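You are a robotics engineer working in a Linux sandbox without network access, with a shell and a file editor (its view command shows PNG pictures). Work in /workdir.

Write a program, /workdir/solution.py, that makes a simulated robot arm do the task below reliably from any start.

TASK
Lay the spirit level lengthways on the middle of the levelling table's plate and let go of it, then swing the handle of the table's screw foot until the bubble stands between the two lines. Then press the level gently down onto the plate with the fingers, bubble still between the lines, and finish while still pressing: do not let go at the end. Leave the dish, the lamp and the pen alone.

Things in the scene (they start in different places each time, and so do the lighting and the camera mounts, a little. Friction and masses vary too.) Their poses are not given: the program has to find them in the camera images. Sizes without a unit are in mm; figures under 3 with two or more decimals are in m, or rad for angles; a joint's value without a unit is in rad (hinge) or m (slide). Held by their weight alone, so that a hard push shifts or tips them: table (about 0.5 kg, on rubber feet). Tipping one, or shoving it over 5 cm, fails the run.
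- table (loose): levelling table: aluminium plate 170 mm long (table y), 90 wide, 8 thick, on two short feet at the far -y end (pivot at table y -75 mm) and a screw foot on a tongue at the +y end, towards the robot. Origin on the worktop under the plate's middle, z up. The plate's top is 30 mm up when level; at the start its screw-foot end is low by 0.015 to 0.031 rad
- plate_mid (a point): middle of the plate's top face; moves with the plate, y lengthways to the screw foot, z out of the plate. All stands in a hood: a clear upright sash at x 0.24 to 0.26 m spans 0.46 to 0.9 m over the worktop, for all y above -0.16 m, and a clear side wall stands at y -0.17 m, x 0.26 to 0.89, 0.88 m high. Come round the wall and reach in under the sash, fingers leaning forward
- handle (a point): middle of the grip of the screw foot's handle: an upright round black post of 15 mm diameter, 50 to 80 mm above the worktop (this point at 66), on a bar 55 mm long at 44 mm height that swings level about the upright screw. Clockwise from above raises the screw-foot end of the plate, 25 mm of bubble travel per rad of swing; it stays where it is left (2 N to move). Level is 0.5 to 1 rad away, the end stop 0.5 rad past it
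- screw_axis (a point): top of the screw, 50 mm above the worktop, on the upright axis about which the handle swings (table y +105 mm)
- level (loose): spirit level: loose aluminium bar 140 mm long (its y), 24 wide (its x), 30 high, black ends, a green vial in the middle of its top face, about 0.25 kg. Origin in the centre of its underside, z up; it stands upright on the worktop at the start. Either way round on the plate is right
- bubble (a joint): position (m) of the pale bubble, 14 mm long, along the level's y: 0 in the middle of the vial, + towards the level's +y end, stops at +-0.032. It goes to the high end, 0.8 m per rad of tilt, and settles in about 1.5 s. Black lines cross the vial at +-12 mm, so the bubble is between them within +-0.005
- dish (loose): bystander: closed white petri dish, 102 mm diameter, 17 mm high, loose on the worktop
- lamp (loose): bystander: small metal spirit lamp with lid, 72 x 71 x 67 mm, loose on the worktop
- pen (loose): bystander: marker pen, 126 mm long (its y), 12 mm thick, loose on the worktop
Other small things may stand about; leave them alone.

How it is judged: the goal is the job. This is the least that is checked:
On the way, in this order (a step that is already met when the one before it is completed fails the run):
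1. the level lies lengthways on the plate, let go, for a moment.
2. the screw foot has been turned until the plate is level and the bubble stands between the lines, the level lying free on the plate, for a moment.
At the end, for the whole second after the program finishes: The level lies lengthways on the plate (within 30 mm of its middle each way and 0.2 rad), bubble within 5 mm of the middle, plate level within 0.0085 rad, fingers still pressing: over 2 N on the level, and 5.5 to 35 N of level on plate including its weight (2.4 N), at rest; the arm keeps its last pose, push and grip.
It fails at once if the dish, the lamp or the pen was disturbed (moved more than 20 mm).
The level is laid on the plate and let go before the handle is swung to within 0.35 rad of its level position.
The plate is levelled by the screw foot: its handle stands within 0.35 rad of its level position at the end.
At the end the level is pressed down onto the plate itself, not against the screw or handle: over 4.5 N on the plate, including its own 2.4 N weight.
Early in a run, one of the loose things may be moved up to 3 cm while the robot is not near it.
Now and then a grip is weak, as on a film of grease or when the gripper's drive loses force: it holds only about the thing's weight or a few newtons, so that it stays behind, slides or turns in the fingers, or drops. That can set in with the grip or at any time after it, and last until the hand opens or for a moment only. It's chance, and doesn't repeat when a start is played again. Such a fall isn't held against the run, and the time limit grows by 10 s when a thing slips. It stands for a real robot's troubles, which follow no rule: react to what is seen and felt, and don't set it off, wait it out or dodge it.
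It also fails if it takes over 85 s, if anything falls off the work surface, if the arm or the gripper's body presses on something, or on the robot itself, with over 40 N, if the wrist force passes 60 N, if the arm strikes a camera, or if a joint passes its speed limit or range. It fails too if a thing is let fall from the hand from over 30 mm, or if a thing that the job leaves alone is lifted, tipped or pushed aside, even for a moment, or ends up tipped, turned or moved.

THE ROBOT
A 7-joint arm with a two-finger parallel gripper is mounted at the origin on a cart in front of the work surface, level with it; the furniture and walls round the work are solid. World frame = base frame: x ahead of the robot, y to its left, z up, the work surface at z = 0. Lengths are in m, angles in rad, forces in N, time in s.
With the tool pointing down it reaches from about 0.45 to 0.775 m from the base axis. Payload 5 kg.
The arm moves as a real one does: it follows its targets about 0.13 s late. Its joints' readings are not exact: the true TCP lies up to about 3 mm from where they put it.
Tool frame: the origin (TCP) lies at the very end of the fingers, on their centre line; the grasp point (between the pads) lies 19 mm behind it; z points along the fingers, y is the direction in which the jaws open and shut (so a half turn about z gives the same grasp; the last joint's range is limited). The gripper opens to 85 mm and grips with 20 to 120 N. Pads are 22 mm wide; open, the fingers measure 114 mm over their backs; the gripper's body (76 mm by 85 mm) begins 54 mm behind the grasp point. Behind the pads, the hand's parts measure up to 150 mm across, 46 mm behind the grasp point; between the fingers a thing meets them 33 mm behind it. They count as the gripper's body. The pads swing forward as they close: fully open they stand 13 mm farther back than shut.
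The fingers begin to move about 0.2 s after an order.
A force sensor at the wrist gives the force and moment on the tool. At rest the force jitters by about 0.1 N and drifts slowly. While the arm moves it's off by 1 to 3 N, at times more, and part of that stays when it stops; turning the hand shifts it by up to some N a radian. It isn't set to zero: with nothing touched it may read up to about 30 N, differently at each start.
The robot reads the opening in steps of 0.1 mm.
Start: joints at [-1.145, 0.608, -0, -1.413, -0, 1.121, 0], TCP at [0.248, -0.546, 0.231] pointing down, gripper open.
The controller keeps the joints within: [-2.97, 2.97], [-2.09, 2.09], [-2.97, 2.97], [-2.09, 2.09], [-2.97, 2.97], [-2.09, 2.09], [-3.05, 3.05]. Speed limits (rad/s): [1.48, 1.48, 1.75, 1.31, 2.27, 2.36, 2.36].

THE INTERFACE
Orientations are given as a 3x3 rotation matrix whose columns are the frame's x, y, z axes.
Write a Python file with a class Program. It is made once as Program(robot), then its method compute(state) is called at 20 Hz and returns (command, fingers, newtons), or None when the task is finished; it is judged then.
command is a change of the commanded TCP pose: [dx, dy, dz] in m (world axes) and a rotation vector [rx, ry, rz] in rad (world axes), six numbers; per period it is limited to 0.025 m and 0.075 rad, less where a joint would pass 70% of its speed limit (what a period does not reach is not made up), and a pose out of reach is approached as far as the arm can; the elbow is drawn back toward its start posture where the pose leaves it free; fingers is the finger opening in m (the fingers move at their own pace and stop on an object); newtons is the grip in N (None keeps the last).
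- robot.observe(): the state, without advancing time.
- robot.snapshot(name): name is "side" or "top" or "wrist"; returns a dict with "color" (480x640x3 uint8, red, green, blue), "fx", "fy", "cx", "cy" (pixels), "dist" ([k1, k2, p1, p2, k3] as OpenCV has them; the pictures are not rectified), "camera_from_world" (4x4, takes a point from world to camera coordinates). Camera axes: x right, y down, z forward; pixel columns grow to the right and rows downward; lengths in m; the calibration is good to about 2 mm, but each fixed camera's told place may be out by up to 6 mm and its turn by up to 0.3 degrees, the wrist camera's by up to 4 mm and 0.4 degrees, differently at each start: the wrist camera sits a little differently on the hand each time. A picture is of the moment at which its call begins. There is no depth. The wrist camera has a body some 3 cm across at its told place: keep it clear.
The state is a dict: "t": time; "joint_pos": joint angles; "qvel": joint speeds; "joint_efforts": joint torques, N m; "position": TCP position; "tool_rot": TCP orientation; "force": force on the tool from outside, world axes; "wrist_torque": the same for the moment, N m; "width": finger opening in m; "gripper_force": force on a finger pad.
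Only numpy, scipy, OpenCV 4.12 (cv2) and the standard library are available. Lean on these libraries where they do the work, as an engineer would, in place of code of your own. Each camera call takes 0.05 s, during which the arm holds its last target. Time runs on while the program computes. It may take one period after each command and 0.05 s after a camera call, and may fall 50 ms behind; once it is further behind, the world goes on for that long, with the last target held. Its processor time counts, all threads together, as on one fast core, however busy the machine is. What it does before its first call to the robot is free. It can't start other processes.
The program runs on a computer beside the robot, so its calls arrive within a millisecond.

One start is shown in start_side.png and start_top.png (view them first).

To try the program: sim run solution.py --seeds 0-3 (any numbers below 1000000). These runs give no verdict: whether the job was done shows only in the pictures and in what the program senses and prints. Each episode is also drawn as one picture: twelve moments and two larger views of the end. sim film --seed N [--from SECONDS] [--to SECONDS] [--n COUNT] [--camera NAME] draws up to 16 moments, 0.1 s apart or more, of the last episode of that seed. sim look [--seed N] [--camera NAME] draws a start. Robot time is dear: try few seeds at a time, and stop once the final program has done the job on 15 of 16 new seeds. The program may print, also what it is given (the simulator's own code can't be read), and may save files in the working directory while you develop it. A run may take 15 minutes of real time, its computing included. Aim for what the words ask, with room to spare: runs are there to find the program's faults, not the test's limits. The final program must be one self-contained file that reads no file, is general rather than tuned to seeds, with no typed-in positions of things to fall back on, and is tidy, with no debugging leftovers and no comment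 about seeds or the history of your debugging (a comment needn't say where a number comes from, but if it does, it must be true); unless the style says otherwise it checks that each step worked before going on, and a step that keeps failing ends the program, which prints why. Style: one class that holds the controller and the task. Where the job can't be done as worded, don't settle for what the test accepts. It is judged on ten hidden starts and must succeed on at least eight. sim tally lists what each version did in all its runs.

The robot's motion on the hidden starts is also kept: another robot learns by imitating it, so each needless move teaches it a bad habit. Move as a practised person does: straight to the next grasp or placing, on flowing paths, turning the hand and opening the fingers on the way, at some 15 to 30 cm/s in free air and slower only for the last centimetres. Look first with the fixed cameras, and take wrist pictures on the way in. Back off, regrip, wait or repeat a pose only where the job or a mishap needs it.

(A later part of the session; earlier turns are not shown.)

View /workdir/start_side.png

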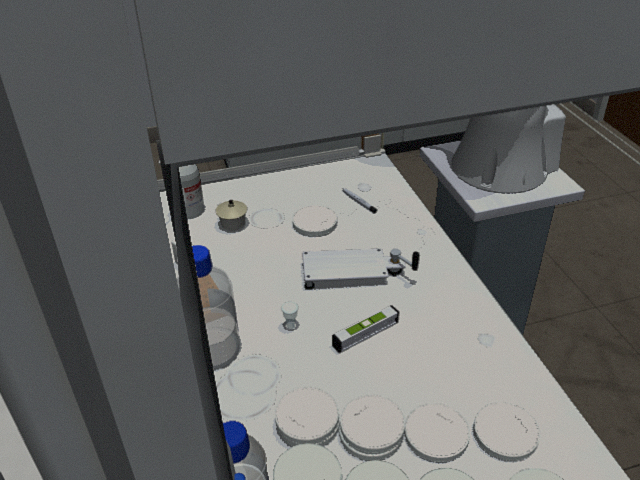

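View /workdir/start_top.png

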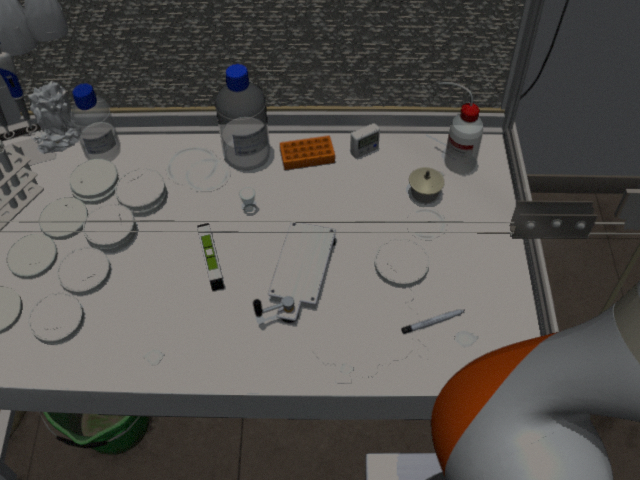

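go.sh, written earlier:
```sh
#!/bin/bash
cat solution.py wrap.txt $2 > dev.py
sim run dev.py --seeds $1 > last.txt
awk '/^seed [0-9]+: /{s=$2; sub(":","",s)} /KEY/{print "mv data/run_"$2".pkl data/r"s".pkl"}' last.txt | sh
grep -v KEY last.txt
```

```bash
cd /workdir && cat -n solution.py | sed -n 1,330p
```

```bash
cd /workdir && cat -n solution.py | sed -n 330,800p
```

```bash
cd /workdir && cat go.sh wrap.txt inj.txt mock.py an.py; sim tally
```

```text
     1	"""Lay a spirit level on a levelling table inside a hood, level the plate and press on the level.
     2	
     3	A hand pose is [x, y, z, heading, lean, roll]: lean tips the fingers from straight down towards
     4	the heading, with the wrist camera on top. A thing's pose is [x, y, heading], the heading running
     5	along it and away from the robot.
     6	"""
     7	import cv2
     8	import numpy as np
     9	from scipy.interpolate import BSpline
    10	from scipy.ndimage import binary_closing, find_objects, gaussian_filter1d, label, maximum_filter1d
    11	from scipy.spatial.transform import Rotation
    12	
    13	PERIOD = 0.05
    14	UP = np.array([0, 0, 1.0, 0, 0, 0])
    15	
    16	# Arm: joint axes and link lengths with the arm upright, and how it follows its commands.
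    17	AXES = np.array([[0, 0, 1], [0, 1, 0], [0, 0, 1], [0, -1, 0], [0, 0, 1], [0, 1, 0], [0, 0, 1.0]])
    18	LINKS = np.array([0.36, 0, 0.42, 0, 0.40, 0, 0.2994])
    19	SPEED_LIMITS = np.array([1.48, 1.48, 1.75, 1.31, 2.27, 2.36, 2.36])
    20	LAG_WEIGHTS = np.array([0.02, 0.25, 0.34, 0.21, 0.10, 0.05, 0.02, 0.01])   # newest command first
    21	POSTURE_JOINTS = np.array([0, 1, 1, 1, 1, 1, 0.0])    # joints drawn back to the start posture
    22	POSTURE_GAIN = 0.02                                   # per period
    23	POSTURE_STEPS = (0.009, 0.015)                        # range of its largest step per period
    24	MIN_SPAN = 0.417                                      # shoulder to wrist, elbow nearly at its limit
    25	# Hand as boxes in the tool frame: half sizes in x, y and z, and the z of the centre.
    26	HAND_BOXES = np.array([[0.014, 0.042, 0.023, -0.023], [0.020, 0.068, 0.033, -0.078],
    27	                       [0.038, 0.043, 0.044, -0.117], [0.045, 0.045, 0.050, -0.210]])
    28	
    29	# Hood: the sash's lower edge, and spline control poses that fold the arm over its shoulder,
    30	# past the side wall, and bring it in under the sash with the elbow low on the left.
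    31	SASH_X, SASH_Z = 0.25, 0.46
    32	WAY_IN = np.array([[0.158, -0.456, 0.324, -1.08, 0.21, 0.35],
    33	                   [0.147, -0.346, 0.391, -0.95, 0.19, 0.08],
    34	                   [0.120, -0.214, 0.473, -0.84, 0.22, 0.04],
    35	                   [0.135, -0.062, 0.522, -0.70, 0.33, -0.01],
    36	                   [0.151, 0.101, 0.508, -0.49, 0.57, -0.10],
    37	                   [0.157, 0.245, 0.418, -0.32, 0.74, -0.15],
    38	                   [0.191, 0.348, 0.281, -0.20, 0.83, -0.11],
    39	                   [0.290, 0.415, 0.170, -0.02, 0.80, -0.08]])
    40	WORK_AREA = ((0.54, 0.30, 0.0), (0.26, 0.36))         # searched part of the worktop: pose, half sizes
    41	
    42	# Things.
    43	LEVEL_HEIGHT, LEVEL_WIDTH = 0.030, 0.024
    44	VIAL_LENGTH = 0.080
    45	BUBBLE_LENGTH = 0.014
    46	BUBBLE_RAISE = 0.0005                                 # of the bubble's face over the vial's
    47	BUBBLE_PER_RAD = 0.025                                # of handle swing
    48	PLATE_TOP = 0.030
    49	PLATE_SAG = 0.023                                     # middle of the range of start tilts
    50	PLATE_MID_Z = PLATE_TOP - 0.075 * PLATE_SAG
    51	CORNER_SCREWS = np.array([[-1, 1], [1, 1], [-1, -1], [1, -1]]) * [0.077, 0.037]
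    52	SCREW_FOOT = 0.105
    53	HANDLE_ARM = 0.055
    54	POST_RADIUS, POST_MID_Z, POST_TOP_Z = 0.0075, 0.065, 0.080
    55	
    56	# Handling.
    57	OPENING, NARROW_OPENING = 0.052, 0.038
    58	FIRM_GRIP, LIGHT_GRIP = 40, 20
    59	GRASP_LEANS = np.radians([38, 42, 46, 50, 54, 58])
    60	CARRY_Z = 0.044                                       # of the level's underside
    61	HANDLE_LEAN = np.radians(58)
    62	POST_DEPTH, POST_GRIP_Z = 0.013, 0.063                # TCP beyond the post, and clear above the bar
    63	GIVE = np.array([1e-4, 1e-4, 2e-5])                   # m per period and newton while swinging the handle
    64	PRESS_LEAN = np.radians(51)
    65	TIP_BEHIND, TIP_BELOW = 0.0100, 0.0060                # fingertips' lower edge from the TCP, at that lean
    66	PRESS_FORCE = 8.0
    67	PRESS_BACK = 0.030                                    # from the level's middle: bubble stays in view
    68	TRIES = 4
    69	
    70	
    71	class Program:
    72	    def __init__(self, robot):
    73	        self.robot = robot
    74	        self.state = None
    75	        self.opening, self.grip = OPENING, FIRM_GRIP
    76	        self.camera_shift = 0.0         # correction of the wrist camera's place, along the jaws
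    77	        self.level_z = 0.0              # height of the level's underside
    78	        self.level = self.table = self.post = self.bubble = None
    79	        self.lean = self.grip_ahead = self.rest = None
    80	        self.steps = self.run()
    81	
    82	    def compute(self, state):
    83	        self.state = state
    84	        try:
    85	            return next(self.steps, None)
    86	        except RuntimeError as reason:
    87	            print(f"stopped at {state['t']:.1f} s: {reason}")
    88	            return None
    89	
    90	    # ------------------------------------------------------------------ task
    91	
    92	    def run(self):
    93	        self.start_control()
    94	        self.survey()
    95	        yield from self.lay_level()
    96	        yield from self.level_plate()
    97	        yield from self.press_level()
    98	
    99	    def survey(self):
   100	        """Find the level, the table and the handle with the fixed cameras."""
   101	        for _ in range(TRIES):
   102	            shots = [self.robot.snapshot(name) for name in ("side", "top")]
   103	            levels = [seen for shot in shots if (seen := self.find_level(shot, 0.0)) is not None]
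   104	            tables = [seen for shot in shots if (seen := self.find_table(shot)) is not None]
   105	            if levels and tables:
   106	                self.level, self.table = np.mean(levels, axis=0), np.mean(tables, axis=0)
   107	                self.post = self.find_post(shots)
   108	                return
   109	        raise RuntimeError("the fixed cameras do not show the level and the table")
   110	
   111	    def lay_level(self):
   112	        """Put the level on the plate, again if it slips; ends with the fingers round the handle's post."""
   113	        yield from self.reach_level(WAY_IN, 8.0)
   114	        for _ in range(TRIES):
   115	            grasp = self.aim.copy()
   116	            outcome = yield from self.carry_level()
   117	            if outcome == "stayed behind":
   118	                yield from self.follow(self.curve([grasp], 0.5))
   119	            elif outcome == "on the plate" and (yield from self.reach_handle()):
   120	                return
   121	            else:
   122	                yield from self.find_level_again()
   123	                yield from self.reach_level([], 1.4)
   124	        raise RuntimeError("could not lay the level on the plate")
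   125	
   126	    def reach_level(self, route, seconds):
   127	        """Go along the route to the level, correcting the aim from wrist pictures."""
   128	        self.opening = OPENING if len(route) else NARROW_OPENING
   129	        grasp = self.grasp_pose(GRASP_LEANS[2], 0.01)
   130	        if len(route):
   131	            route = [*route, grasp + [-0.105, 0.012, 0.08, -0.04, -0.04, -0.04]]
   132	        path = self.choose_grip(self.curve([*route, grasp + 0.04 * UP, grasp], seconds))
   133	        if len(route):
   134	            yield from self.follow(path[:-44])
   135	            shot = self.wrist_shot()
   136	            self.track_level(shot)
   137	            self.track_table(shot)
   138	            path = self.choose_grip(path[-44:])
   139	            yield from self.follow(path[:-22])
   140	            self.track_level(self.wrist_shot())
   141	            path = self.retarget(path[-22:], self.grasp_pose(self.lean, self.grip_ahead))
   142	        yield from self.follow(path)
   143	
   144	    def carry_level(self):
   145	        """Grip the level, carry it to the plate, set it down and let go. Returns what became of it."""
   146	        self.opening, self.grip = 0.0, FIRM_GRIP
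   147	        yield from self.wait_for_fingers()
   148	        shot = self.wrist_shot()
   149	        held = self.level_in_hand(shot)
   150	        if held is None or not self.holds_level():
   151	            print("the grip missed the level")
   152	            yield from self.let_go()
   153	            return "elsewhere"
   154	        self.calibrate_camera(shot)
   155	        grasp = self.aim.copy()
   156	        self.rest, goal = self.rest_pose(self.lean, self.grip_ahead)
   157	        for step, pose in enumerate(self.paced(self.carry_path(grasp, goal))):
   158	            yield from self.follow([pose])
   159	            slipped = not self.holds_level() or self.state["gripper_force"] < FIRM_GRIP / 3
   160	            if not slipped and step % 8 == 6:
   161	                now = self.level_in_hand(self.wrist_shot())
   162	                slipped = now is None or np.abs(now - held).max() > 3
   163	            if slipped:
   164	                print("the level is slipping in the fingers")
   165	                return (yield from self.save_level(grasp, goal))
   166	        if not (yield from self.touch_down(goal[2] - 0.004, 2.0)):
   167	            print("the plate was not felt under the level")
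   168	        yield from self.let_go()
   169	        return "on the plate"
   170	
   171	    def save_level(self, grasp, goal):
   172	        """Set a slipping level down at once: on the plate if it is over it, else clear of its edge."""
   173	        here = np.r_[self.state["position"], self.aim[3:]]
   174	        if np.linalg.norm((here - grasp)[:3]) < 0.010:
   175	            self.aim = here
   176	            yield from self.let_go()
   177	            return "stayed behind"
   178	        aside = self.local(self.table, here[:2])[1]
   179	        over_plate = abs(aside) < 0.05
   180	        if over_plate:
   181	            spot = np.r_[goal[:2], here[2], goal[3:]]
   182	        else:
   183	            back = max(0.0, 0.10 - aside) / max(self.local(self.table, grasp[:2])[1] - aside, 0.01)
   184	            spot = here + min(back, 1.0) * (grasp - here) * [1, 1, 0, 1, 1, 1]
   185	        for pose in self.curve([spot], 0.2 + 9 * np.linalg.norm((spot - self.aim)[:2])):
   186	            if not self.holds_level():
   187	                break
   188	            yield from self.follow([pose])
   189	        # A light grip lets a level that hangs askew turn flat as it lands.
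   190	        self.grip = LIGHT_GRIP
   191	        yield from self.hold(0.15)
   192	        if self.holds_level():
   193	            yield from self.touch_down(goal[2] if over_plate else grasp[2] - self.level_z, 6.0, speed=0.015)
   194	        placed = over_plate and self.holds_level()
   195	        self.level = np.r_[self.aim[:2] - self.grip_ahead * self.ahead(self.aim[3]), self.aim[3]]
   196	        yield from self.let_go()
   197	        return "on the plate" if placed else "elsewhere"
   198	
   199	    def holds_level(self):
   200	        return abs(self.state["width"] - LEVEL_WIDTH) < 0.005
   201	
   202	    def let_go(self):
   203	        self.opening = OPENING
   204	        yield from self.wait_for_fingers()
   205	
   206	    def find_level_again(self):
   207	        """Draw back to where the wrist camera sees the level, and find it there."""
   208	        seen = self.find_level(self.robot.snapshot("side"), PLATE_MID_Z / 2)
   209	        spot = self.level if seen is None else seen
   210	        self.opening = OPENING
   211	        point = [*(spot[:2] - 0.055 * self.ahead(spot[2])), 0.115]
   212	        view = np.r_[point, self.turn_for_reach(point, min(spot[2], 0.3), PRESS_LEAN), PRESS_LEAN, 0]
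   213	        lifted = np.r_[self.aim[:2], max(self.aim[2], 0.11), self.aim[3:]]
   214	        yield from self.follow(self.paced(self.curve([lifted, view], 1.4)))
   215	        for _ in range(TRIES):
   216	            shot = self.wrist_shot()
   217	            fits = [(abs(self.fit_vial(shot, seen, height + LEVEL_HEIGHT)[1] - VIAL_LENGTH), height, seen)
   218	                    for height in (0.0, PLATE_MID_Z / 2, PLATE_MID_Z)
   219	                    if (seen := self.find_level(shot, height)) is not None]
   220	            if fits:
   221	                _, self.level_z, self.level = min(fits)
   222	                self.track_table(shot)
   223	                return
   224	            yield from self.hold(0.2)
   225	        raise RuntimeError("the level is out of sight or no longer upright")
   226	
   227	    def reach_handle(self):
   228	        """Go to the handle's post. False if, seen on the way, the level does not lie as intended."""
   229	        goal = self.post_approach(self.table[2] + 0.1)
   230	        left = 0.02 * self.ahead(goal[3] + np.pi / 2)
   231	        lifted = np.r_[self.aim[:2], self.aim[2] + 0.045, 0.65 * self.aim[3:] + 0.35 * goal[3:]]
   232	        across = np.r_[0.6 * goal[:2] + 0.4 * self.aim[:2] + left, 0.112, goal[3:]]
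   233	        path = self.paced(self.curve([lifted, across, goal + 0.045 * UP, goal], 2.1))
   234	        yield from self.follow(path[:-12])
   235	        self.opening = NARROW_OPENING
   236	        yield from self.follow(path[-12:-6])
   237	        shot = self.wrist_shot()
   238	        self.track_table(shot)
   239	        self.level_z = PLATE_MID_Z
   240	        seen = self.track_level(shot)
   241	        error = np.abs(self.level - self.rest)
   242	        if not seen or error[:2].max() > 0.010 or error[2] > 0.06:
   243	            print("the level is not lying where it should")
   244	            yield from self.follow(self.braking(path[-6:]))
   245	            return False
   246	        yield from self.follow(self.retarget(path[-6:], self.post_pose(goal[3])))
   247	        return True
   248	
   249	    def level_plate(self):
   250	        """Grip the post and swing it by what the bubble asks for; take a new grip if that falls short."""
   251	        start = self.table[:2].copy()
   252	        for _ in range(TRIES):
   253	            self.opening, self.grip = 0.0, FIRM_GRIP
   254	            yield from self.wait_for_fingers()
   255	            if abs(self.state["width"] - 2 * POST_RADIUS) < 0.004:
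   256	                self.bubble = self.read_bubble(self.wrist_shot())
   257	                held = yield from self.swing_handle(self.bubble / BUBBLE_PER_RAD)
   258	                self.opening = NARROW_OPENING
   259	                yield from self.watch_bubble()
   260	                if abs(self.bubble) < 0.0025:
   261	                    return
   262	                print(f"the bubble is at {self.bubble * 1000:+.1f} mm" + ("" if held else ": weak grip"))
   263	            else:
   264	                print("the grip missed the post")
   265	            yield from self.find_post_again()
   266	            if np.linalg.norm(self.table[:2] - start) > 0.02:
   267	                raise RuntimeError("the table slides when the handle is swung")
   268	        raise RuntimeError("could not bring the bubble to the middle")
   269	
   270	    def swing_handle(self, swing):
   271	        """Turn hand and handle together, clockwise about the screw. False if the grip fails.
   272	
   273	        The table slides under little more force than the handle needs, so the hand works with a
   274	        couple and gives way to any force.
   275	        """
   276	        heading, arm = self.aim[3], self.post - self.screw_axis()
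   277	        angle = np.arctan2(arm[1], arm[0])
   278	        axis = self.post - HANDLE_ARM * self.ahead(angle)
   279	        bias = self.state["tool_rot"].T @ self.free_force
   280	        offset = np.zeros(6)
   281	        seconds = 0.5 + 1.9 * abs(swing)
   282	        for turned in swing * self.ease(np.linspace(0, 1, round(seconds / PERIOD))):
   283	            self.free_force = self.state["tool_rot"] @ bias
   284	            force = self.state["force"] - self.free_force
   285	            if np.linalg.norm(force) > 20:
   286	                raise RuntimeError("the handle does not give")
   287	            if self.state["gripper_force"] < FIRM_GRIP / 3:
   288	                return False
   289	            offset[:3] += GIVE * np.clip(force - np.clip(force, -1, 1), -4, 4)
   290	            self.post = axis + offset[:2] + HANDLE_ARM * self.ahead(angle - turned)
   291	            yield self.command(self.post_pose(heading - turned) + offset[2] * UP)
   292	        yield from self.hold(0.05)
   293	        return True
   294	
   295	    def find_post_again(self):
   296	        """Rise off the post, look for it and come down round it afresh."""
   297	        self.opening = OPENING
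   298	        yield from self.wait_for_fingers()
   299	        yield from self.follow(self.curve([self.aim + 0.04 * UP], 0.7))
   300	        shot = self.wrist_shot()
   301	        self.track_table(shot, post_within=0.06)
   302	        self.track_level(shot)
   303	        self.opening = NARROW_OPENING
   304	        goal = self.post_approach(self.aim[3] + 0.3)
   305	        yield from self.follow(self.paced(self.curve([goal + 0.04 * UP, goal], 1.1)))
   306	
   307	    def watch_bubble(self):
   308	        """Read the bubble until it has come to rest."""
   309	        yield from self.hold(0.4)
   310	        readings = []
   311	        while len(readings) < 2 or abs(readings[-1] - readings[-2]) > 0.0004:
   312	            if len(readings) > 15:
   313	                raise RuntimeError("the bubble does not come to rest")
   314	            yield from self.hold(0.2)
   315	            shot = self.wrist_shot()
   316	            self.track_level(shot)
   317	            readings.append(self.read_bubble(shot))
   318	        self.bubble = readings[-1]
   319	
   320	    def press_level(self):
   321	        """Come off the post and onto the level, and press on it with the shut fingertips."""
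   322	        spot = self.level[:2] - PRESS_BACK * self.ahead(self.level[2])
   323	        heading = self.turn_for_reach([*spot, PLATE_TOP + LEVEL_HEIGHT + 0.04], self.level[2] - 0.2, PRESS_LEAN)
   324	        goal = np.r_[spot + TIP_BEHIND * self.ahead(heading), PLATE_TOP + LEVEL_HEIGHT + TIP_BELOW,
   325	                     heading, PRESS_LEAN, 0]
   326	        poses = [self.aim + 0.045 * UP, goal + 0.045 * UP, goal + 0.004 * UP]
   327	        path = self.paced(self.curve(poses, 1.2 + 1.1 * abs(heading - self.aim[3])))
   328	        clear = np.argmax(path[:, 2] > POST_TOP_Z + TIP_BELOW)
   329	        yield from self.follow(path[:clear], limit=12)
   330	        self.opening, self.grip = 0.0, FIRM_GRIP
```

```text
   330	        self.opening, self.grip = 0.0, FIRM_GRIP
   331	        yield from self.follow(path[clear:], limit=12)
   332	        if not (yield from self.touch_down(goal[2] - 0.005, 2.0, keep=0.0002)):
   333	            raise RuntimeError("the fingers did not meet the level")
   334	        for _ in range(TRIES):
   335	            yield from self.regulate_press()
   336	            yield from self.watch_bubble()
   337	            if abs(self.pressing() - PRESS_FORCE) < 2.5:
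   338	                break
   339	        else:
   340	            raise RuntimeError(f"the press does not hold: {self.pressing():.1f} N")
   341	        if abs(self.bubble) > 0.005:
   342	            raise RuntimeError(f"under the press the bubble is {self.bubble * 1000:.1f} mm off")
   343	        print(f"done: pressing with {self.pressing():.1f} N, bubble at {self.bubble * 1000:+.1f} mm")
   344	
   345	    def regulate_press(self):
   346	        steady = 0
   347	        for _ in range(60):
   348	            error = PRESS_FORCE - self.pressing()
   349	            steady = steady + 1 if abs(error) < 1.0 else 0
   350	            if steady == 3:
   351	                return
   352	            yield self.command(self.aim - np.clip(1e-5 * error, -1e-4, 1e-4) * UP)
   353	
   354	    # ------------------------------------------------------------------ poses and planning
   355	
   356	    def grasp_pose(self, lean, grip_ahead, level=None, underside=None):
   357	        """Pads on the level's sides, as deep as keeps the knuckles off its top."""
   358	        level = self.level if level is None else level
   359	        underside = self.level_z if underside is None else underside
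   360	        depth = min(0.016, 0.050 * np.cos(lean) - 0.020 * np.sin(lean) - 0.002)
   361	        return np.r_[level[:2] + grip_ahead * self.ahead(level[2]),
   362	                     underside + LEVEL_HEIGHT - depth, level[2], lean, 0]
   363	
   364	    def rest_pose(self, lean, grip_ahead):
   365	        """The level's and the hand's pose on the plate: its middle, or as near as the elbow folds."""
   366	        outward = np.r_[0.02 * self.table[:2] / np.linalg.norm(self.table[:2]), -0.13]
   367	        for share in np.linspace(0, 1, 21):
   368	            rest = self.table + share * outward
   369	            if self.span(self.grasp_pose(lean, grip_ahead, rest, CARRY_Z - 0.006)) > MIN_SPAN:
   370	                break
   371	        hand = self.grasp_pose(lean, grip_ahead, rest, PLATE_MID_Z + grip_ahead * PLATE_SAG)
   372	        hand[4] += PLATE_SAG if self.level_z == 0 else 0
   373	        return rest, hand
   374	
   375	    def carry_path(self, grasp, goal):
   376	        """Up, clear of the plate's edge and in front of the post, across, and down to near the plate."""
   377	        height = goal[2] + CARRY_Z - PLATE_MID_Z
   378	        lifted, middle, above = (np.r_[p[:2], height, p[3:]]
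   379	                                 for p in (grasp, 0.75 * grasp + 0.25 * goal, goal))
   380	        behind = (goal - middle)[:2] @ self.ahead(self.table[2])
   381	        middle[:2] += max(0.0, behind - 0.005) * self.ahead(self.table[2])
   382	        path = self.curve([lifted, middle + 0.006 * UP, above, goal + 0.003 * UP], 2.4, start=grasp)
   383	        return self.within_reach(path)
   384	
   385	    def choose_grip(self, path):
   386	        """Pick the lean and the place of the grip, and bend the path to end there.
   387	
   388	        The elbow cannot be commanded, so each choice is played through on a model of the arm. A steep
   389	        hand brings the forearm near the sash; a flat one needs the elbow folded further than it goes
   390	        and brings the hand near the post.
   391	        """
   392	        options = [(lean, ahead) for lean in GRASP_LEANS for ahead in (0.010, 0.022, 0.034, 0.046)]
   393	        approaches, paths, costs = [], [], []
   394	        for lean, ahead in options:
   395	            grasp = self.grasp_pose(lean, ahead)
   396	            rest, goal = self.rest_pose(lean, ahead)
   397	            approaches.append(self.retarget(path, grasp))
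   398	            paths.append(np.vstack([approaches[-1], [grasp] * 14, self.carry_path(grasp, goal), [goal] * 26]))
   399	            costs.append(1000 * np.linalg.norm((rest - self.table)[:2]) + 150 * ahead
   400	                         + 12 * abs(lean - (self.lean or GRASP_LEANS[2])))
   401	        paths = np.stack(paths, axis=1)[::2]
   402	        sash_gap, speed = self.predict_arm(paths, 2)
   403	        costs = (np.array(costs) + 1000 * np.maximum(0, 0.03 - sash_gap) + 20 * np.maximum(0, speed[2:].max(axis=0) - 0.6)
   404	                 + 2000 * np.maximum(0, 0.008 - self.post_gap(paths))
   405	                 + 4000 * np.maximum(0, MIN_SPAN - self.span(np.array(approaches)[:, -1])))
   406	        best = np.argmin(costs)
   407	        if sash_gap[best] < -0.02:
   408	            raise RuntimeError("the level cannot be laid on the plate without the arm meeting the sash")
   409	        self.lean, self.grip_ahead = options[best]
   410	        return approaches[best]
   411	
   412	    def predict_arm(self, paths, stride):
   413	        """For each of several paths: the least forearm-to-sash gap, and the share of a joint's speed
   414	        limit that each step needs."""
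   415	        paths = np.tile(paths, (1, len(POSTURE_STEPS), 1))
   416	        cap = stride * np.repeat(POSTURE_STEPS, paths.shape[1] // len(POSTURE_STEPS))[:, None]
   417	        joints = np.tile(self.state["joint_pos"], (paths.shape[1], 1))
   418	        forearms, speeds = [], []
   419	        for pose, target in zip(paths, self.orientation(paths)):
   420	            points, axes, tool = self.forward_kinematics(joints)
   421	            jacobian = np.concatenate([np.cross(axes, points[:, 7:] - points[:, :7]), axes], axis=2)
   422	            inverse = jacobian @ np.linalg.inv(jacobian.swapaxes(1, 2) @ jacobian + 1e-4 * np.eye(6))
   423	            turn = 0.5 * np.cross(tool, target, axis=1).sum(axis=2)
   424	            step = np.einsum("njk,nk->nj", inverse, np.c_[pose[:, :3] - points[:, 7], turn])
   425	            free = (np.eye(7) - inverse @ jacobian.swapaxes(1, 2)) * POSTURE_JOINTS
   426	            pull = stride * POSTURE_GAIN * np.einsum("njk,nk->nj", free, self.posture - joints)
   427	            pull /= np.einsum("njj->n", free)[:, None]
   428	            step += pull / (1 + (np.linalg.norm(pull, axis=1, keepdims=True) / cap) ** 4) ** 0.25
   429	            joints = joints + step
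   430	            forearms.append(points[:, [3, 5]])
   431	            speeds.append(np.abs(step / SPEED_LIMITS).max(axis=1) / (stride * PERIOD))
   432	        share = np.linspace(0, 1, 9)
   433	        points = np.einsum("sk,tnkx->tnsx", np.c_[1 - share, share], np.array(forearms))
   434	        gap = np.hypot(points[..., 0] - SASH_X, np.maximum(0, SASH_Z - points[..., 2]))
   435	        gap -= np.interp(share, [0, 0.5, 1], [0.125, 0.09, 0.09])
   436	        return (gap.min(axis=(0, 2)).reshape(len(POSTURE_STEPS), -1).min(axis=0),
   437	                np.reshape(speeds, (len(speeds), len(POSTURE_STEPS), -1)).max(axis=1))
   438	
   439	    def post_gap(self, paths):
   440	        """Least gap between the hand and the top of the handle's post on each of several paths."""
   441	        top = np.r_[self.post, POST_TOP_Z - POST_RADIUS]
   442	        local = np.einsum("tnij,tni->tnj", self.orientation(paths), top - paths[..., :3])
   443	        outside = np.abs(local[:, :, None] - np.outer(HAND_BOXES[:, 3], [0, 0, 1])) - HAND_BOXES[:, :3]
   444	        gap = np.linalg.norm(np.maximum(outside, 0), axis=3) + np.minimum(outside.max(axis=3), 0)
   445	        return gap.min(axis=(0, 2)) - POST_RADIUS
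   446	
   447	    def screw_axis(self):
   448	        return self.table[:2] - SCREW_FOOT * self.ahead(self.table[2])
   449	
   450	    def post_pose(self, heading):
   451	        return np.r_[self.post + POST_DEPTH * self.ahead(heading), POST_GRIP_Z, heading, HANDLE_LEAN, 0]
   452	
   453	    def post_approach(self, heading):
   454	        """Pose round the post, heading as near the given way as can be reached."""
   455	        return self.post_pose(self.turn_for_reach([*self.post, POST_GRIP_Z + 0.03], heading, HANDLE_LEAN))
   456	
   457	    def turn_for_reach(self, point, heading, lean):
   458	        """Turn the heading to the right until the wrist is far enough from the shoulder."""
   459	        headings = heading - np.arange(0, 1.2, 0.02)
   460	        spans = self.span(np.array([[*point, h, lean, 0] for h in headings]))
   461	        return headings[np.argmax(spans > MIN_SPAN + 0.008)]
   462	
   463	    def wrist_from_shoulder(self, pose):
   464	        return pose[..., :3] - LINKS[6] * self.orientation(pose)[..., 2] - [0, 0, LINKS[0]]
   465	
   466	    def span(self, pose):
   467	        return np.linalg.norm(self.wrist_from_shoulder(pose), axis=-1)
   468	
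   469	    def within_reach(self, path):
   470	        """Slide forward those poses of a path that would fold the elbow too far."""
   471	        wrist, ahead = self.wrist_from_shoulder(path), self.ahead(path[:, 3])
   472	        along = (wrist[:, :2] * ahead).sum(axis=1)
   473	        lack = np.maximum(0, (MIN_SPAN - 0.002) ** 2 - (wrist ** 2).sum(axis=1))
   474	        shift = np.sqrt(along ** 2 + lack) - np.abs(along)
   475	        return path + np.pad(shift[:, None] * ahead, ((0, 0), (0, 4)))
   476	
   477	    def paced(self, path):
   478	        """The path brought within reach, and slowed where it would whirl the wrist's joints."""
   479	        path = self.within_reach(path)
   480	        speed = self.predict_arm(path[:, None], 1)[1][:, 0]
   481	        periods = gaussian_filter1d(maximum_filter1d(np.clip(speed / 0.5, 1, 4), 5), 2)
   482	        due = np.cumsum(periods)
   483	        times = np.linspace(due[0], due[-1], round(due[-1]))
   484	        return np.column_stack([np.interp(times, due, column) for column in path.T])
   485	
   486	    def curve(self, poses, seconds, start=None):
   487	        """One pose per period along a B-spline from rest to rest."""
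   488	        start = self.aim if start is None else start
   489	        control = np.array([start, start, *poses, poses[-1]])
   490	        knots = np.r_[0, 0, 0, np.linspace(0, 1, len(control) - 2), 1, 1, 1]
   491	        return BSpline(knots, control, 3)(np.linspace(0, 1, round(seconds / PERIOD) + 1)[1:])
   492	
   493	    def retarget(self, path, goal):
   494	        """Bend the last three seconds of a path smoothly, so that it ends at the goal."""
   495	        count = min(len(path), 60)
   496	        share = (np.arange(len(path)) + 1 - (len(path) - count)) / (0.75 * count)
   497	        return path + self.ease(np.clip(share, 0, 1))[:, None] * (goal - path[-1])
   498	
   499	    def braking(self, path):
   500	        """Come to rest from the speed at which the path starts."""
   501	        return self.aim + np.cumsum([0.8, 0.6, 0.4, 0.2])[:, None] * (path[0] - self.aim)
   502	
   503	    @staticmethod
   504	    def ease(share):
   505	        return share * share * (3 - 2 * share)
   506	
   507	    @staticmethod
   508	    def ahead(heading):
   509	        return np.stack([np.cos(heading), np.sin(heading)], axis=-1)
   510	
   511	    def local(self, thing, point):
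   512	        """A point's offset ahead of and to the left of a thing."""
   513	        return self.ahead(thing[2] + np.array([0, np.pi / 2])) @ (point - thing[:2])
   514	
   515	    @staticmethod
   516	    def orientation(pose):
   517	        angles = (pose[..., 3:] * [1, -1, 1]).reshape(-1, 3)
   518	        return (Rotation.from_euler("ZYX", angles).as_matrix() * [1, -1, -1]).reshape(*pose.shape[:-1], 3, 3)
   519	
   520	    @staticmethod
   521	    def forward_kinematics(joints):
   522	        """Points on the joint axes and the TCP, the axes, and the tool's orientation, per joint vector."""
   523	        turns = Rotation.from_rotvec((joints[..., None] * AXES).reshape(-1, 3)).as_matrix()
   524	        frames = turns.reshape(-1, 7, 3, 3)
   525	        for i in range(1, 7):
   526	            frames[:, i] = frames[:, i - 1] @ frames[:, i]
   527	        points = np.zeros((len(joints), 8, 3))
   528	        points[:, 1:] = np.cumsum(frames[..., 2] * LINKS[:, None], axis=1)
   529	        return points, np.einsum("njab,jb->nja", frames, AXES), frames[:, 6] * [-1, -1, 1]
   530	
   531	    # ------------------------------------------------------------------ control
   532	
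   533	    def start_control(self):
   534	        angles = Rotation.from_matrix(self.state["tool_rot"] * [1, -1, -1]).as_euler("ZYX")
   535	        self.aim = np.r_[self.state["position"], angles * [1, -1, 1]]
   536	        self.posture = self.state["joint_pos"].copy()
   537	        self.sent = np.tile(self.aim, (len(LAG_WEIGHTS), 1))
   538	        self.sent_at = self.state["t"]
   539	        self.free_force = self.state["force"].copy()
   540	
   541	    def command(self, pose):
   542	        """The command that takes the target to a pose, making up for what the controller has dropped."""
   543	        for _ in range(round((self.state["t"] - self.sent_at) / PERIOD) - 1):
   544	            self.sent = np.vstack([self.sent[0], self.sent[:-1]])
   545	        angles = Rotation.from_matrix(self.state["tool_rot"] * [1, -1, -1]).as_euler("ZYX")
   546	        dropped = np.r_[self.state["position"], angles * [1, -1, 1]] - LAG_WEIGHTS @ self.sent
   547	        slack = np.repeat([0.0007, 0.004], 3) + 0.1 * np.abs(self.sent[0] - self.sent[4])
   548	        self.sent += 0.4 * (dropped - np.clip(dropped, -slack, slack))
   549	        step = pose - self.sent[0]
   550	        step /= max(1, np.linalg.norm(step[:3]) / 0.02, np.linalg.norm(step[3:]) / 0.05)
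   551	        before, after = self.orientation(np.array([self.sent[0], self.sent[0] + step]))
   552	        self.sent = np.vstack([self.sent[0] + step, self.sent[:-1]])
   553	        self.aim, self.sent_at = np.array(pose), self.state["t"]
   554	        return np.r_[step[:3], Rotation.from_matrix(after @ before.T).as_rotvec()], self.opening, self.grip
   555	
   556	    def follow(self, path, limit=30):
   557	        """Go along a path; a force over the limit, on top of the sensor's drift, ends the program."""
   558	        for pose in path:
   559	            yield self.command(pose)
   560	            change = self.state["force"] - self.free_force
   561	            if np.linalg.norm(change) > limit:
   562	                yield self.command(np.r_[self.state["position"], self.aim[3:]])
   563	                raise RuntimeError(f"the hand met something with {np.linalg.norm(change):.0f} N")
   564	            self.free_force += np.clip(change, -0.3, 0.3)
   565	
   566	    def hold(self, seconds):
   567	        for _ in range(round(seconds / PERIOD)):
   568	            yield self.command(self.aim)
   569	
   570	    def wait_for_fingers(self):
   571	        """Hold still until the fingers have reached their opening or stopped on something."""
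   572	        yield from self.hold(0.3)
   573	        for _ in range(25):
   574	            before = self.state["width"]
   575	            if abs(before - self.opening) < 0.008:
   576	                return
   577	            yield self.command(self.aim)
   578	            if abs(self.state["width"] - before) < 0.0003:
   579	                return
   580	
   581	    def pressing(self):
   582	        return self.state["force"][2] - self.free_force[2]
   583	
   584	    def touch_down(self, lowest, force, speed=0.007, keep=0.0):
   585	        """Sink until the hand is pushed up with the given force, then aim only the depth to keep below
   586	        that point. False if nothing is met."""
   587	        while self.pressing() < force:
   588	            if self.state["position"][2] < lowest + 0.0002:
   589	                return False
   590	            if abs(self.pressing()) < 0.7:
   591	                self.free_force += 0.3 * (self.state["force"] - self.free_force)
   592	            yield self.command(self.aim - min(speed * PERIOD, self.aim[2] - lowest) * UP)
   593	        yield self.command(np.r_[self.aim[:2], self.state["position"][2] - keep, self.aim[3:]])
   594	        return True
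   595	
   596	    # ------------------------------------------------------------------ vision
   597	
   598	    def wrist_shot(self):
   599	        shot = self.robot.snapshot("wrist")
   600	        transform = np.array(shot["camera_from_world"])
   601	        transform[:3, 3] -= transform[:3, :3] @ self.state["tool_rot"][:, 1] * self.camera_shift
   602	        return {**shot, "camera_from_world": transform}
   603	
   604	    @staticmethod
   605	    def project(shot, points):
   606	        """Pixels of world points; the lenses have radial distortion."""
   607	        transform, (k1, k2, _, _, k3) = shot["camera_from_world"], shot["dist"]
   608	        seen = points @ transform[:3, :3].T + transform[:3, 3]
   609	        ray = seen[..., :2] / np.maximum(seen[..., 2:], 1e-3)
   610	        r2 = np.minimum(ray[..., :1] ** 2 + ray[..., 1:] ** 2, 1.6)
   611	        ray *= 1 + r2 * (k1 + r2 * (k2 + r2 * k3))
   612	        return (ray * [shot["fx"], shot["fy"]] + [shot["cx"], shot["cy"]]).astype(np.float32)
   613	
   614	    @staticmethod
   615	    def at_height(shot, points, z):
   616	        """Slide world points along the camera's lines of sight to height z."""
   617	        eye = np.linalg.inv(shot["camera_from_world"])[:3, 3]
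   618	        return eye[:2] + (points - eye)[..., :2] * ((z - eye[2]) / (points[..., 2] - eye[2]))[..., None]
   619	
   620	    def plan_view(self, shot, pose, half_sizes, z, step):
   621	        """The picture laid onto a level rectangle (rows ahead, columns to the left), and its points."""
   622	        along, across = (np.arange(-half, half + step / 2, step) for half in half_sizes)
   623	        points = np.full((len(along), len(across), 3), z)
   624	        points[..., :2] = (np.asarray(pose[:2]) + along[:, None, None] * self.ahead(pose[2])
   625	                           + across[:, None] * self.ahead(pose[2] + np.pi / 2))
   626	        return cv2.remap(shot["color"], self.project(shot, points), None, cv2.INTER_LINEAR), points
   627	
   628	    @staticmethod
   629	    def green(image):
   630	        mask = cv2.inRange(cv2.cvtColor(image, cv2.COLOR_RGB2HSV), (28, 95, 26), (56, 255, 255))
   631	        return cv2.medianBlur(mask, 3)
   632	
   633	    def fit_vial(self, shot, guess, z):
   634	        """Pose and length of the green patch round a guess, taken to lie at height z."""
   635	        image, points = self.plan_view(shot, guess, (0.06, 0.025), z, 0.0005)
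   636	        patch = cv2.findNonZero(self.green(image))
   637	        if patch is None or len(patch) < 600:
   638	            return None, 0.0
   639	        filled = cv2.fillConvexPoly(np.zeros(image.shape[:2], np.uint8), cv2.convexHull(patch), 1)
   640	        inside = points[filled > 0][:, :2]
   641	        variances, axes = np.linalg.eigh(np.cov(inside.T))
   642	        return np.r_[inside.mean(axis=0), np.arctan(axes[1, 1] / axes[0, 1])], np.sqrt(12 * variances[1])
   643	
   644	    def find_level(self, shot, underside):
   645	        """Pose of the level if a whole vial of the right size shows with the level at that height."""
   646	        z = underside + LEVEL_HEIGHT
   647	        image, points = self.plan_view(shot, *WORK_AREA, z, 0.003)
   648	        mask = self.green(image)
   649	        count, labels = cv2.connectedComponents(cv2.dilate(mask, np.ones((9, 9), np.uint8)))
   650	        for index in range(1, count):
   651	            patch = points[(labels == index) & (mask > 0)][:, :2]
   652	            if 25 < len(patch) < 300:
   653	                axis = np.linalg.eigh(np.cov(patch.T))[1][:, 1]
   654	                pose, length = self.fit_vial(shot, [*patch.mean(axis=0), np.arctan2(axis[1], axis[0])], z)
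   655	                if abs(length - VIAL_LENGTH) < 0.0065:
   656	                    return pose
   657	        return None
   658	
   659	    def track_level(self, shot):
   660	        seen = self.find_level(shot, self.level_z)
   661	        if seen is not None:
   662	            self.level = seen
   663	        return seen is not None
   664	
   665	    def level_in_hand(self, shot):
   666	        """Pixel rows of the vial's far end and of the black end cap beyond it: they shift in a slip."""
   667	        column = round(shot["cx"])
   668	        mask = self.green(shot["color"][:420, column - 60:column + 60])
   669	        rows = np.flatnonzero(np.count_nonzero(mask, axis=1) > 20)
   670	        if len(rows) < 30 or rows[0] < 120:
   671	            return None
   672	        column += round(np.flatnonzero(mask[rows[0]]).mean()) - 60
   673	        beyond = shot["color"][rows[0] - 5:rows[0] - 95:-1, column - 10:column + 10].mean(axis=(1, 2))
   674	        cap = np.argmax(beyond < beyond.min() + 0.2 * (np.median(beyond) - beyond.min()))
   675	        return np.array([rows[0], rows[0] - cap])
   676	
   677	    def calibrate_camera(self, shot):
   678	        """The gripped level is centred on the TCP, which shows the wrist camera's sideways error."""
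   679	        seen, _ = self.fit_vial(shot, self.level, self.level_z + LEVEL_HEIGHT)
   680	        if seen is not None:
   681	            jaws = self.state["tool_rot"][:2, 1]
   682	            shift = np.clip((self.state["position"][:2] - seen[:2]) @ jaws, -0.005, 0.005)
   683	            self.camera_shift += shift
   684	            self.table[:2] += shift * jaws
   685	            self.post += shift * jaws
   686	
   687	    def read_bubble(self, shot):
   688	        """Offset of the bubble from the vial's middle, positive away from the robot."""
   689	        step = 0.00025
   690	        image, _ = self.plan_view(shot, self.level, (0.055, 0.016), self.level_z + LEVEL_HEIGHT, step)
   691	        mask = self.green(image)
   692	        rows = np.flatnonzero(np.count_nonzero(mask, axis=1) > 0.003 / step)
   693	        if len(rows) * step < 0.03:
   694	            raise RuntimeError("the vial is hidden")
   695	        near, far = rows[0], rows[-1]
   696	        middle = round(np.nonzero(mask[far - 40:far])[1].mean())
   697	        blue = image[near:far - 3, middle - 10:middle + 11, 2].mean(axis=1)
   698	        dark, bright = np.percentile(blue, [30, 93])
   699	        if bright - dark < 15:
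   700	            raise RuntimeError("the bubble cannot be seen")
   701	        pale = binary_closing(np.pad(blue > (dark + bright) / 2, 20), np.ones(13))[20:-20]
   702	        bubble = max((run for run, in find_objects(label(pale)[0])), key=lambda run: run.stop - run.start)
   703	        eye = np.linalg.inv(shot["camera_from_world"])[:3, 3]
   704	        parallax = BUBBLE_RAISE * -self.local(self.level, eye[:2])[0] / (eye[2] - self.level_z - LEVEL_HEIGHT)
   705	        if (far - near) * step > VIAL_LENGTH - 0.008:
   706	            return ((bubble.start + bubble.stop - 1) / 2 / (far - near) - 0.5) * VIAL_LENGTH - parallax
   707	        # The fingers hide the near end: measure from the far one.
   708	        return (VIAL_LENGTH - BUBBLE_LENGTH) / 2 - (far - near - bubble.stop + 1) * step - parallax
   709	
   710	    def find_table(self, shot, near=None):
   711	        """Pose of the plate from the four dark screw heads in its corners (three do, near a guess)."""
   712	        area = WORK_AREA if near is None else (near, (0.13, 0.10))
   713	        image, points = self.plan_view(shot, *area, PLATE_MID_Z, 0.0015)
   714	        grey = np.log(cv2.cvtColor(image, cv2.COLOR_RGB2GRAY).astype(np.float32) + 10)
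   715	        grey = cv2.GaussianBlur(grey, (0, 0), 1.5)
   716	        xx, yy, xy = (cv2.Sobel(grey, -1, *order) for order in ((2, 0), (0, 2), (1, 1)))
   717	        dot = (xx + yy) / 2 - np.hypot((xx - yy) / 2, xy)
   718	        peaks = (dot == cv2.dilate(dot, np.ones((5, 5)))) & (dot > 0.08)
   719	        spots, strength = points[peaks], np.minimum(dot[peaks] / 0.15, 1)
   720	        sides = spots[None, :, :2] - spots[:, None, :2]
   721	        pairs = ((np.abs(np.linalg.norm(sides, axis=2) - 2 * CORNER_SCREWS[1, 0]) < 0.007)
   722	                 & (sides[..., 0] > np.abs(sides[..., 1])))
   723	        best, best_score = None, 3.0 if near is None else 2.3
   724	        for first, second in np.argwhere(pairs):
   725	            heading = np.arctan2(*sides[first, second, ::-1])
   726	            corners = CORNER_SCREWS @ self.ahead(heading + np.array([0, np.pi / 2]))
   727	            for side in (0, 2):
   728	                placed = corners - corners[side:side + 2].mean(axis=0) + spots[[first, second], :2].mean(axis=0)
   729	                misses = np.linalg.norm(placed[:, None] - spots[:, :2], axis=2)
   730	                nearest, miss = misses.argmin(axis=1), misses.min(axis=1)
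   731	                score = strength[nearest] @ np.exp(-(miss / 0.007) ** 2)
   732	                if score > best_score:
   733	                    best, best_score = (nearest[miss < 0.006], CORNER_SCREWS[miss < 0.006]), score
   734	        if best is None:
   735	            return None
   736	        model = best[1] @ [1, 1j]
   737	        seen = self.at_height(shot, spots[best[0]], PLATE_MID_Z + PLATE_SAG * model.real) @ [1, 1j]
   738	        heading = np.angle(np.vdot(model - model.mean(), seen - seen.mean()))
   739	        centre = seen.mean() - model.mean() * np.exp(1j * heading)
   740	        pose = np.array([centre.real, centre.imag, heading])
   741	        return pose if len(model) == 4 or (np.abs(pose - near) < [0.012, 0.012, 0.08]).all() else None
   742	
   743	    def track_table(self, shot, post_within=0.015):
   744	        """Update the table and the post from a picture, as far as it shows them."""
   745	        seen = self.find_table(shot, self.table)
   746	        if seen is not None:
   747	            if self.rest is not None:
   748	                self.rest = self.rest + seen - self.table
   749	            axes = self.ahead(seen[2] + np.array([0, np.pi / 2]))
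   750	            self.post, self.table = seen[:2] + self.local(self.table, self.post) @ axes, seen
   751	        places = self.handle_circle()
   752	        places = places[np.argsort(np.linalg.norm(places - self.post, axis=1))]
   753	        for guess in places[:round(2 * post_within / 0.0011):3]:
   754	            centre = self.centre_post(shot, guess)
   755	            if centre is not None:
   756	                self.post = centre
   757	                return
   758	
   759	    def handle_circle(self):
   760	        """Places, 1.1 mm apart, where the post may stand."""
   761	        return self.screw_axis() + HANDLE_ARM * self.ahead(self.table[2] + np.arange(0.6, 3.0, 0.02))
   762	
   763	    def find_post(self, shots):
   764	        """The place on the handle's circle that looks blackest in all of the pictures."""
   765	        places = self.handle_circle()
   766	        axes = np.concatenate(np.broadcast_arrays(
   767	            places[:, None], np.linspace(-0.011, 0.011, 7)[:, None] + POST_MID_Z), axis=2)[..., :3]
   768	        brightness = 0
   769	        for shot in shots:
   770	            grey = cv2.GaussianBlur(cv2.cvtColor(shot["color"], cv2.COLOR_RGB2GRAY), (0, 0), 2)
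   771	            samples = cv2.remap(grey, self.project(shot, axes), None, cv2.INTER_LINEAR, borderValue=255)
   772	            brightness = brightness + samples.mean(axis=1)
   773	        return places[np.argmin(brightness)]
   774	
   775	    def centre_post(self, shot, guess):
   776	        """Centre of the black patch at the guess, if it has the size and the place of the post."""
   777	        image, points = self.plan_view(shot, [*guess, 0.0], (0.035, 0.035), POST_MID_Z, 0.0007)
   778	        grey = cv2.cvtColor(image, cv2.COLOR_RGB2GRAY)
   779	        middle = len(grey) // 2
   780	        black, light = np.median(grey[middle - 3:middle + 4, middle - 3:middle + 4]), np.percentile(grey, 85)
   781	        if black > 0.4 * light:
   782	            return None
   783	        mask = (grey < black + 0.2 * (light - black)).astype(np.uint8)
   784	        mask = cv2.morphologyEx(mask, cv2.MORPH_OPEN, cv2.getStructuringElement(cv2.MORPH_ELLIPSE, (13, 13)))
   785	        labels = cv2.connectedComponents(mask)[1]
   786	        patch = points[labels == labels[middle, middle]][:, :2]
   787	        centre = patch.mean(axis=0)
   788	        width, length = 4 * np.sqrt(np.linalg.eigvalsh(np.cov(patch.T)))
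   789	        radius = np.linalg.norm(centre - self.screw_axis())
   790	        plausible = 0.012 < width < 0.021 and length < 0.056 and abs(radius - HANDLE_ARM) < 0.005
   791	        return centre if mask[middle, middle] and plausible else None
```

```text
#!/bin/bash
cat solution.py wrap.txt $2 > dev.py
sim run dev.py --seeds $1 > last.txt
awk '/^seed [0-9]+: /{s=$2; sub(":","",s)} /KEY/{print "mv data/run_"$2".pkl data/r"s".pkl"}' last.txt | sh
grep -v KEY last.txt


import pickle, time
np.set_printoptions(precision=4, suppress=True, linewidth=200)
Base = Program
class Program(Base):
    def __init__(s, robot):
        s.log=[]; s.pics=[]; s.phase='start'; s.key=None
        super().__init__(robot)
    def note(s,*a): print(f"{s.state['t']:.2f}",*a)
    def compute(s, st):
        if s.key is None: s.key=int(abs(st['force'][0])*1e6)
        c=super().compute(st)
        s.log.append((st,s.aim.copy(),s.phase,s.sent[0].copy(),s.free_force.copy()))
        if c is None:
            s.phase='final'; sh=s.wrist_shot(); side=s.robot.snapshot('side')
            s.note('final side table',s.find_table(side,s.table),'first',s.side0,'level',s.find_level(side,PLATE_MID_Z))
            pickle.dump((s.log,s.pics),open(f'data/run_{s.key}.pkl','wb')); print('KEY',s.key)
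        return c
    def survey(s):
        s.side0=None
        super().survey(); s.note('survey',s.level,s.table,s.post)
    def find_table(s,shot,near=None):
        r=super().find_table(shot,near)
        if s.side0 is None: s.side0=r
        if r is None: s.note('no table')
        return r
    def wrist_shot(s):
        sh=super().wrist_shot(); s.pics.append({**sh,'st':s.state,'phase':s.phase,'level':s.level,'z':s.level_z}); return sh
    def track_table(s,sh,**k):
        s.cp=None;super().track_table(sh,**k); s.note('table',s.table,'post',s.post,s.cp is not None,'level',s.level)
    def centre_post(s,*a):
        s.cp=super().centre_post(*a);return s.cp
    def track_level(s,sh):
        r=super().track_level(sh)
        if not r: s.note('no level')
        return r
    def choose_grip(s,p):
        r=super().choose_grip(p); s.note('grip',round(np.degrees(s.lean)),s.grip_ahead); return r
    def calibrate_camera(s,sh):
        super().calibrate_camera(sh); s.note('cam shift',round(s.camera_shift,4))
    def read_bubble(s,sh):
        r=super().read_bubble(sh); s.note('bubble %.2f'%(r*1e3),s.level,'rel',s.local(s.table,s.level[:2]),round(s.level[2]-s.table[2],3)); return r
    def level_in_hand(s,sh):
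        r=super().level_in_hand(sh); s.hand=getattr(s,'hand',[])+[None if r is None else tuple(int(x) for x in r)]; return r
    def let_go(s):
        s.note('in hand',s.hand); s.hand=[]; s.phase='let_go'; yield from super().let_go()
def _phase(name):
    def f(s,*a,**k):
        s.phase=name
        return (yield from getattr(Base,name)(s,*a,**k))
    setattr(Program,name,f)
for _n in 'reach_level carry_level find_level_again reach_handle swing_handle find_post_again level_plate save_level watch_bubble press_level regulate_press touch_down'.split(): _phase(_n)

Logged = Program
class Program(Logged):
    """fault injection for testing the recovery branches"""
    def compute(s, st):
        c=super().compute(st)
        if c is None: return c
        m=s.mode=s.key%1 if not hasattr(s,'mode') else s.mode
        lat=DROP.get(s.key)
        if lat is not None and s.phase=='carry_level' and not hasattr(s,'t_drop') and s.local(s.table,st['position'][:2])[1]<lat:
            s.t_drop=st['t']; s.note('INJECT drop')
        if hasattr(s,'t_drop') and st['t']<s.t_drop+.25: c=(c[0],.030,c[2])
        return c
    def swing_handle(s,a):
        s.phase='swing_handle'
        k=SCALE.get(s.key,1) if not hasattr(s,'swung') else 1; s.swung=1
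        return (yield from Base.swing_handle(s,a*k))
DROP={2977925:.15,846478:.04}
SCALE={2977925:.55,846478:1.35}
from opt1 import *
import solution as S,time,io,contextlib
from multiprocessing import Pool
U=lambda h:np.array([np.cos(h),np.sin(h)])
def loc(t,p): return (p-t[:2])@np.array([U(t[2]),U(t[2]+np.pi/2)]).T
def handpts(w):
    P=[]
    for sy in(1,-1):
        for x in(-.011,0,.011):
            for z in np.linspace(0,-.04,5):
                for y in(w/2,w/2+.008+.008*(z<-.015)):P.append((x,sy*y,z))
        for x in(-.014,.014):
            for k in np.linspace(0,1,6):P.append((x,sy*((w/2+.03)*(1-k)+.062*k),-.05-.045*k))
    for z,r in((-.075,.04),(-.1,.04),(-.125,.04),(-.15,.04),(-.175,.045),(-.2,.052)):
        for a in np.arange(0,6.28,.35):P.append((r*np.cos(a),r*np.sin(a),z))
    return np.array(P)
def one(seed):
    r=np.random.default_rng(seed)
    while 1:
        lv=r.uniform([.45,.42,0],[.535,.46,.35]);tb=r.uniform([.46,.24,-.29],[.545,.295,.06]);an=tb[2]+r.uniform(1.8,2.4)
        if WIDE:
            d=U(r.uniform(0,6.3))*.03
            if r.random()<.5:lv[:2]+=d
            else:tb[:2]+=d
        post=tb[:2]-.105*U(tb[2])+.055*U(an);e=np.abs(loc(lv,post))-[.07,.012]
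        if np.linalg.norm(np.maximum(e,0))>.025 and loc(tb,lv[:2]-.07*U(lv[2]))[1]>.075:break
    b0=r.uniform(.012,.025);cap=r.uniform(.0095,.0145);W_=dict(phase='in',b=b0,lv=lv.copy(),lz=0,post=post.copy())
    class P(S.Program):
        def survey(s):s.level,s.table,s.post=lv.copy(),tb.copy(),post.copy()
        def wrist_shot(s):W_['skip']=1
        def track_level(s,shot):
            s.level=W_['lv'].copy();return True
        def track_table(s,shot,**k):pass
        def level_in_hand(s,shot):return np.zeros(2)
        def calibrate_camera(s,shot):W_['phase']='carry'
        def read_bubble(s,shot):return W_['b']
        def let_go(s):
            W_['phase']='out';W_['lv']=s.rest.copy();W_['lz']=.029;yield from super().let_go()
        def swing_handle(s,a):
            W_['phase']='push';yield from super().swing_handle(a);W_['b']=0;W_['post']=s.post;return True
        def press_level(s):
            W_['phase']='press';W_['h']=s.aim[3];yield from super().press_level()
        def regulate_press(s):
            W_['phase']='end';yield from s.hold(.6)
        def touch_down(s,*a,**k):
            yield from s.hold(.6);return True
        def pressing(s):return 8
    p=P(None);q=Q0.copy();H=[q]*8;t=0;w=.085;M={};ws=[.085]*4;tmax=0
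    def note(k,v):M[k]=min(M.get(k,9),v)
    with contextlib.redirect_stdout(io.StringIO()):
      while 1:
        qm=S.LAG_WEIGHTS@np.array(H[:8]);F=frames(qm);pp,R=F[-1];t0=time.time()
        c=p.compute(dict(t=t,joint_pos=qm,position=pp,tool_rot=R,force=np.zeros(3),width=w,gripper_force=40));tmax=max(tmax,time.time()-t0)
        if c is None:break
        if W_.pop('skip',0):H.insert(0,q);t+=.05
        p0,R0=frames(q)[-1];qn=vstep(q,p0+c[0][:3],Rot.from_rotvec(c[0][3:]).as_matrix()@R0,cap=cap,lam=1e-4,its=3)
        sp=(abs(qn-q)*20/VM).max();note('-speed_'+W_['phase'],-sp);q=q+(qn-q)*min(1,.7/max(sp,1e-9));note('lim_'+W_['phase'],(LIM-abs(q)).min());q=np.clip(q,-LIM,LIM);H.insert(0,q);t+=.05
        ws.append(c[1]);w+=np.clip(ws[-4]-w,-.007,.007)
        ph=W_['phase']
        if VERB:print(round(t,2),ph,q,p.aim,round(sp,2),file=sys.stderr)
        if ph in('in','carry'):w=max(w,.023)
        if ph in('out','push'):w=max(w,.015)
        if t>.6:note('sash_'+ph,hood(spheres(F)).min())
        Hp=pp+handpts(w)@R.T;d=np.linalg.norm(Hp[:,:2]-W_['post'],axis=1)-.0075
        if ph!='push' and (ph!='out' or w>.037):note('post_'+ph,np.maximum(d,Hp[:,2]-.08).min() if not(ph=='press' and np.linalg.norm(pp[:2]-W_['post'])<.02 and pp[2]<.066) else 9)
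        if ph in('in','out','push') and w>.04 or ph=='push':
            L=np.c_[abs(loc(W_['lv'],Hp[:,:2]))-[.07,.012],Hp[:,2]-W_['lz']-.03];note('lev_'+ph,L.max(1).min())
        L=np.c_[abs(loc(tb,Hp[:,:2]))-[.085,.045],Hp[:,2]-.03];note('plate',L.max(1).min())
        if ph=='carry':
            h=p.aim[3];h=np.arctan2(R[1,2],R[0,2]);cc=np.r_[pp[:2]-p.grip_ahead*U(h),h];z=pp[2]-(p.grasp_pose(p.lean,0)[2])
            note('lev_post',np.linalg.norm(np.maximum(abs(loc(cc,post))-[.07,.012],0))-.0075)
            E=cc[:2]+np.linspace(-.07,.07,15)[:,None]*U(h)-.012*U(h+np.pi/2)
            if np.linalg.norm(cc[:2]-p.rest[:2])>.02:note('lev_plate',np.maximum((abs(loc(tb,E))-[.085,.045]).max(1).min(),z-.03))
    M.update({'-shift':-np.linalg.norm((p.rest-tb)[:2]),'lean':np.degrees(p.lean)/1e3,'f':p.grip_ahead,'t':t/1e3,'head':W_['h']/10,'-cpu':-tmax})
    return M,lv,tb
WIDE='w' in sys.argv;VERB='v' in sys.argv
if VERB:one(int(sys.argv[1]));sys.exit()
if __name__=='__main__':
    with Pool(4) as po:R=po.map(one,range(int(sys.argv[1])))
    for k in sorted(R[0][0]):
        v=np.array([r[0].get(k,9) for r in R])*1e3;i=v.argmin();print('%-12s'%k,np.percentile(v,[0,1,3,10,25,50,90,100]).round(0),i,R[i][1],R[i][2])
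from opt1 import *
import cv2,itertools
for seed in sys.argv[1].split(','):
    L,Ps=pickle.load(open(f'data/r{seed}.pkl','rb'));Q=np.array([l[0]['joint_pos'] for l in L]);c=hood(vsph(Q)).min(-1)
    t=np.array([l[0]['t'] for l in L]);F=np.array([l[0]['force'] for l in L]);V=np.array([l[0]['qvel'] for l in L])
    print('seed',seed,'stalls',[(round(t[i],2),round(d,2)) for i,d in enumerate(np.diff(t)) if d>.11])
    for ph,g in itertools.groupby(range(len(L)),lambda i:L[i][2]):
        g=list(g);a=g[0];dF=F[g]-F[a]
        print('  %-16s t %5.2f sash %4.0f lim %.3f speed %.2f dF'%(ph,t[a],c[g][10 if a==0 else 0:].min()*1e3,(LIM-abs(Q[g])).min(),(abs(V[g])/VM).max()),dF.min(0).round(1),dF.max(0).round(1))
    if len(sys.argv)>2:
        for i,l in enumerate(L):
            if float(sys.argv[2])<=t[i]<=float(sys.argv[3]):print(round(t[i],2),l[2],l[0]['joint_pos'],(l[0]['position']*1e3).round(1),((l[1][:3]-l[0]['position'])*1e3).round(1),l[0]['force'].round(1),l[4].round(1),round(l[0]['width']*1e3,1),round(l[0]['gripper_force']))
    ims=[cv2.putText(cv2.resize(p['color'][...,::-1],(480,360)),'%s %.1f'%(p['phase'],p['st']['t']),(5,20),0,.6,(0,255,255),2) for p in Ps];ims+=[ims[0]*0]*(-len(ims)%4)
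    cv2.imwrite(f'pics/w_{seed}.png',np.vstack([np.hstack(ims[i:i+4]) for i in range(0,len(ims),4)]))
version 1, probe.py: 20 runs, on seeds 0-19; peak wrist force 0 N, highest fall 0 mm, largest shift of a thing to be left alone 0 mm
version 2, probe2.py: 1 runs, on seeds 0; peak wrist force 3 N, highest fall 0 mm, largest shift of a thing to be left alone 0 mm
version 3, probe3.py: 1 runs, on seeds 0; peak wrist force 10 N, highest fall 0 mm, largest shift of a thing to be left alone 0 mm
version 4, dev.py: 4 runs, on seeds 0-3; peak wrist force 10 N, highest fall 0 mm, largest shift of a thing to be left alone 0 mm
version 5, dev.py: 4 runs, on seeds 0-1,4-5; peak wrist force 21 N, highest fall 0 mm, largest shift of a thing to be left alone 0 mm
version 6, dev.py: 4 runs, on seeds 0,3,5-6; peak wrist force 10 N, highest fall 0 mm, largest shift of a thing to be left alone 0 mm
version 7, dev.py: 2 runs, on seeds 0-1; peak wrist force 0 N, highest fall 0 mm, largest shift of a thing to be left alone 0 mm
The program as it stands hasn't run.
```

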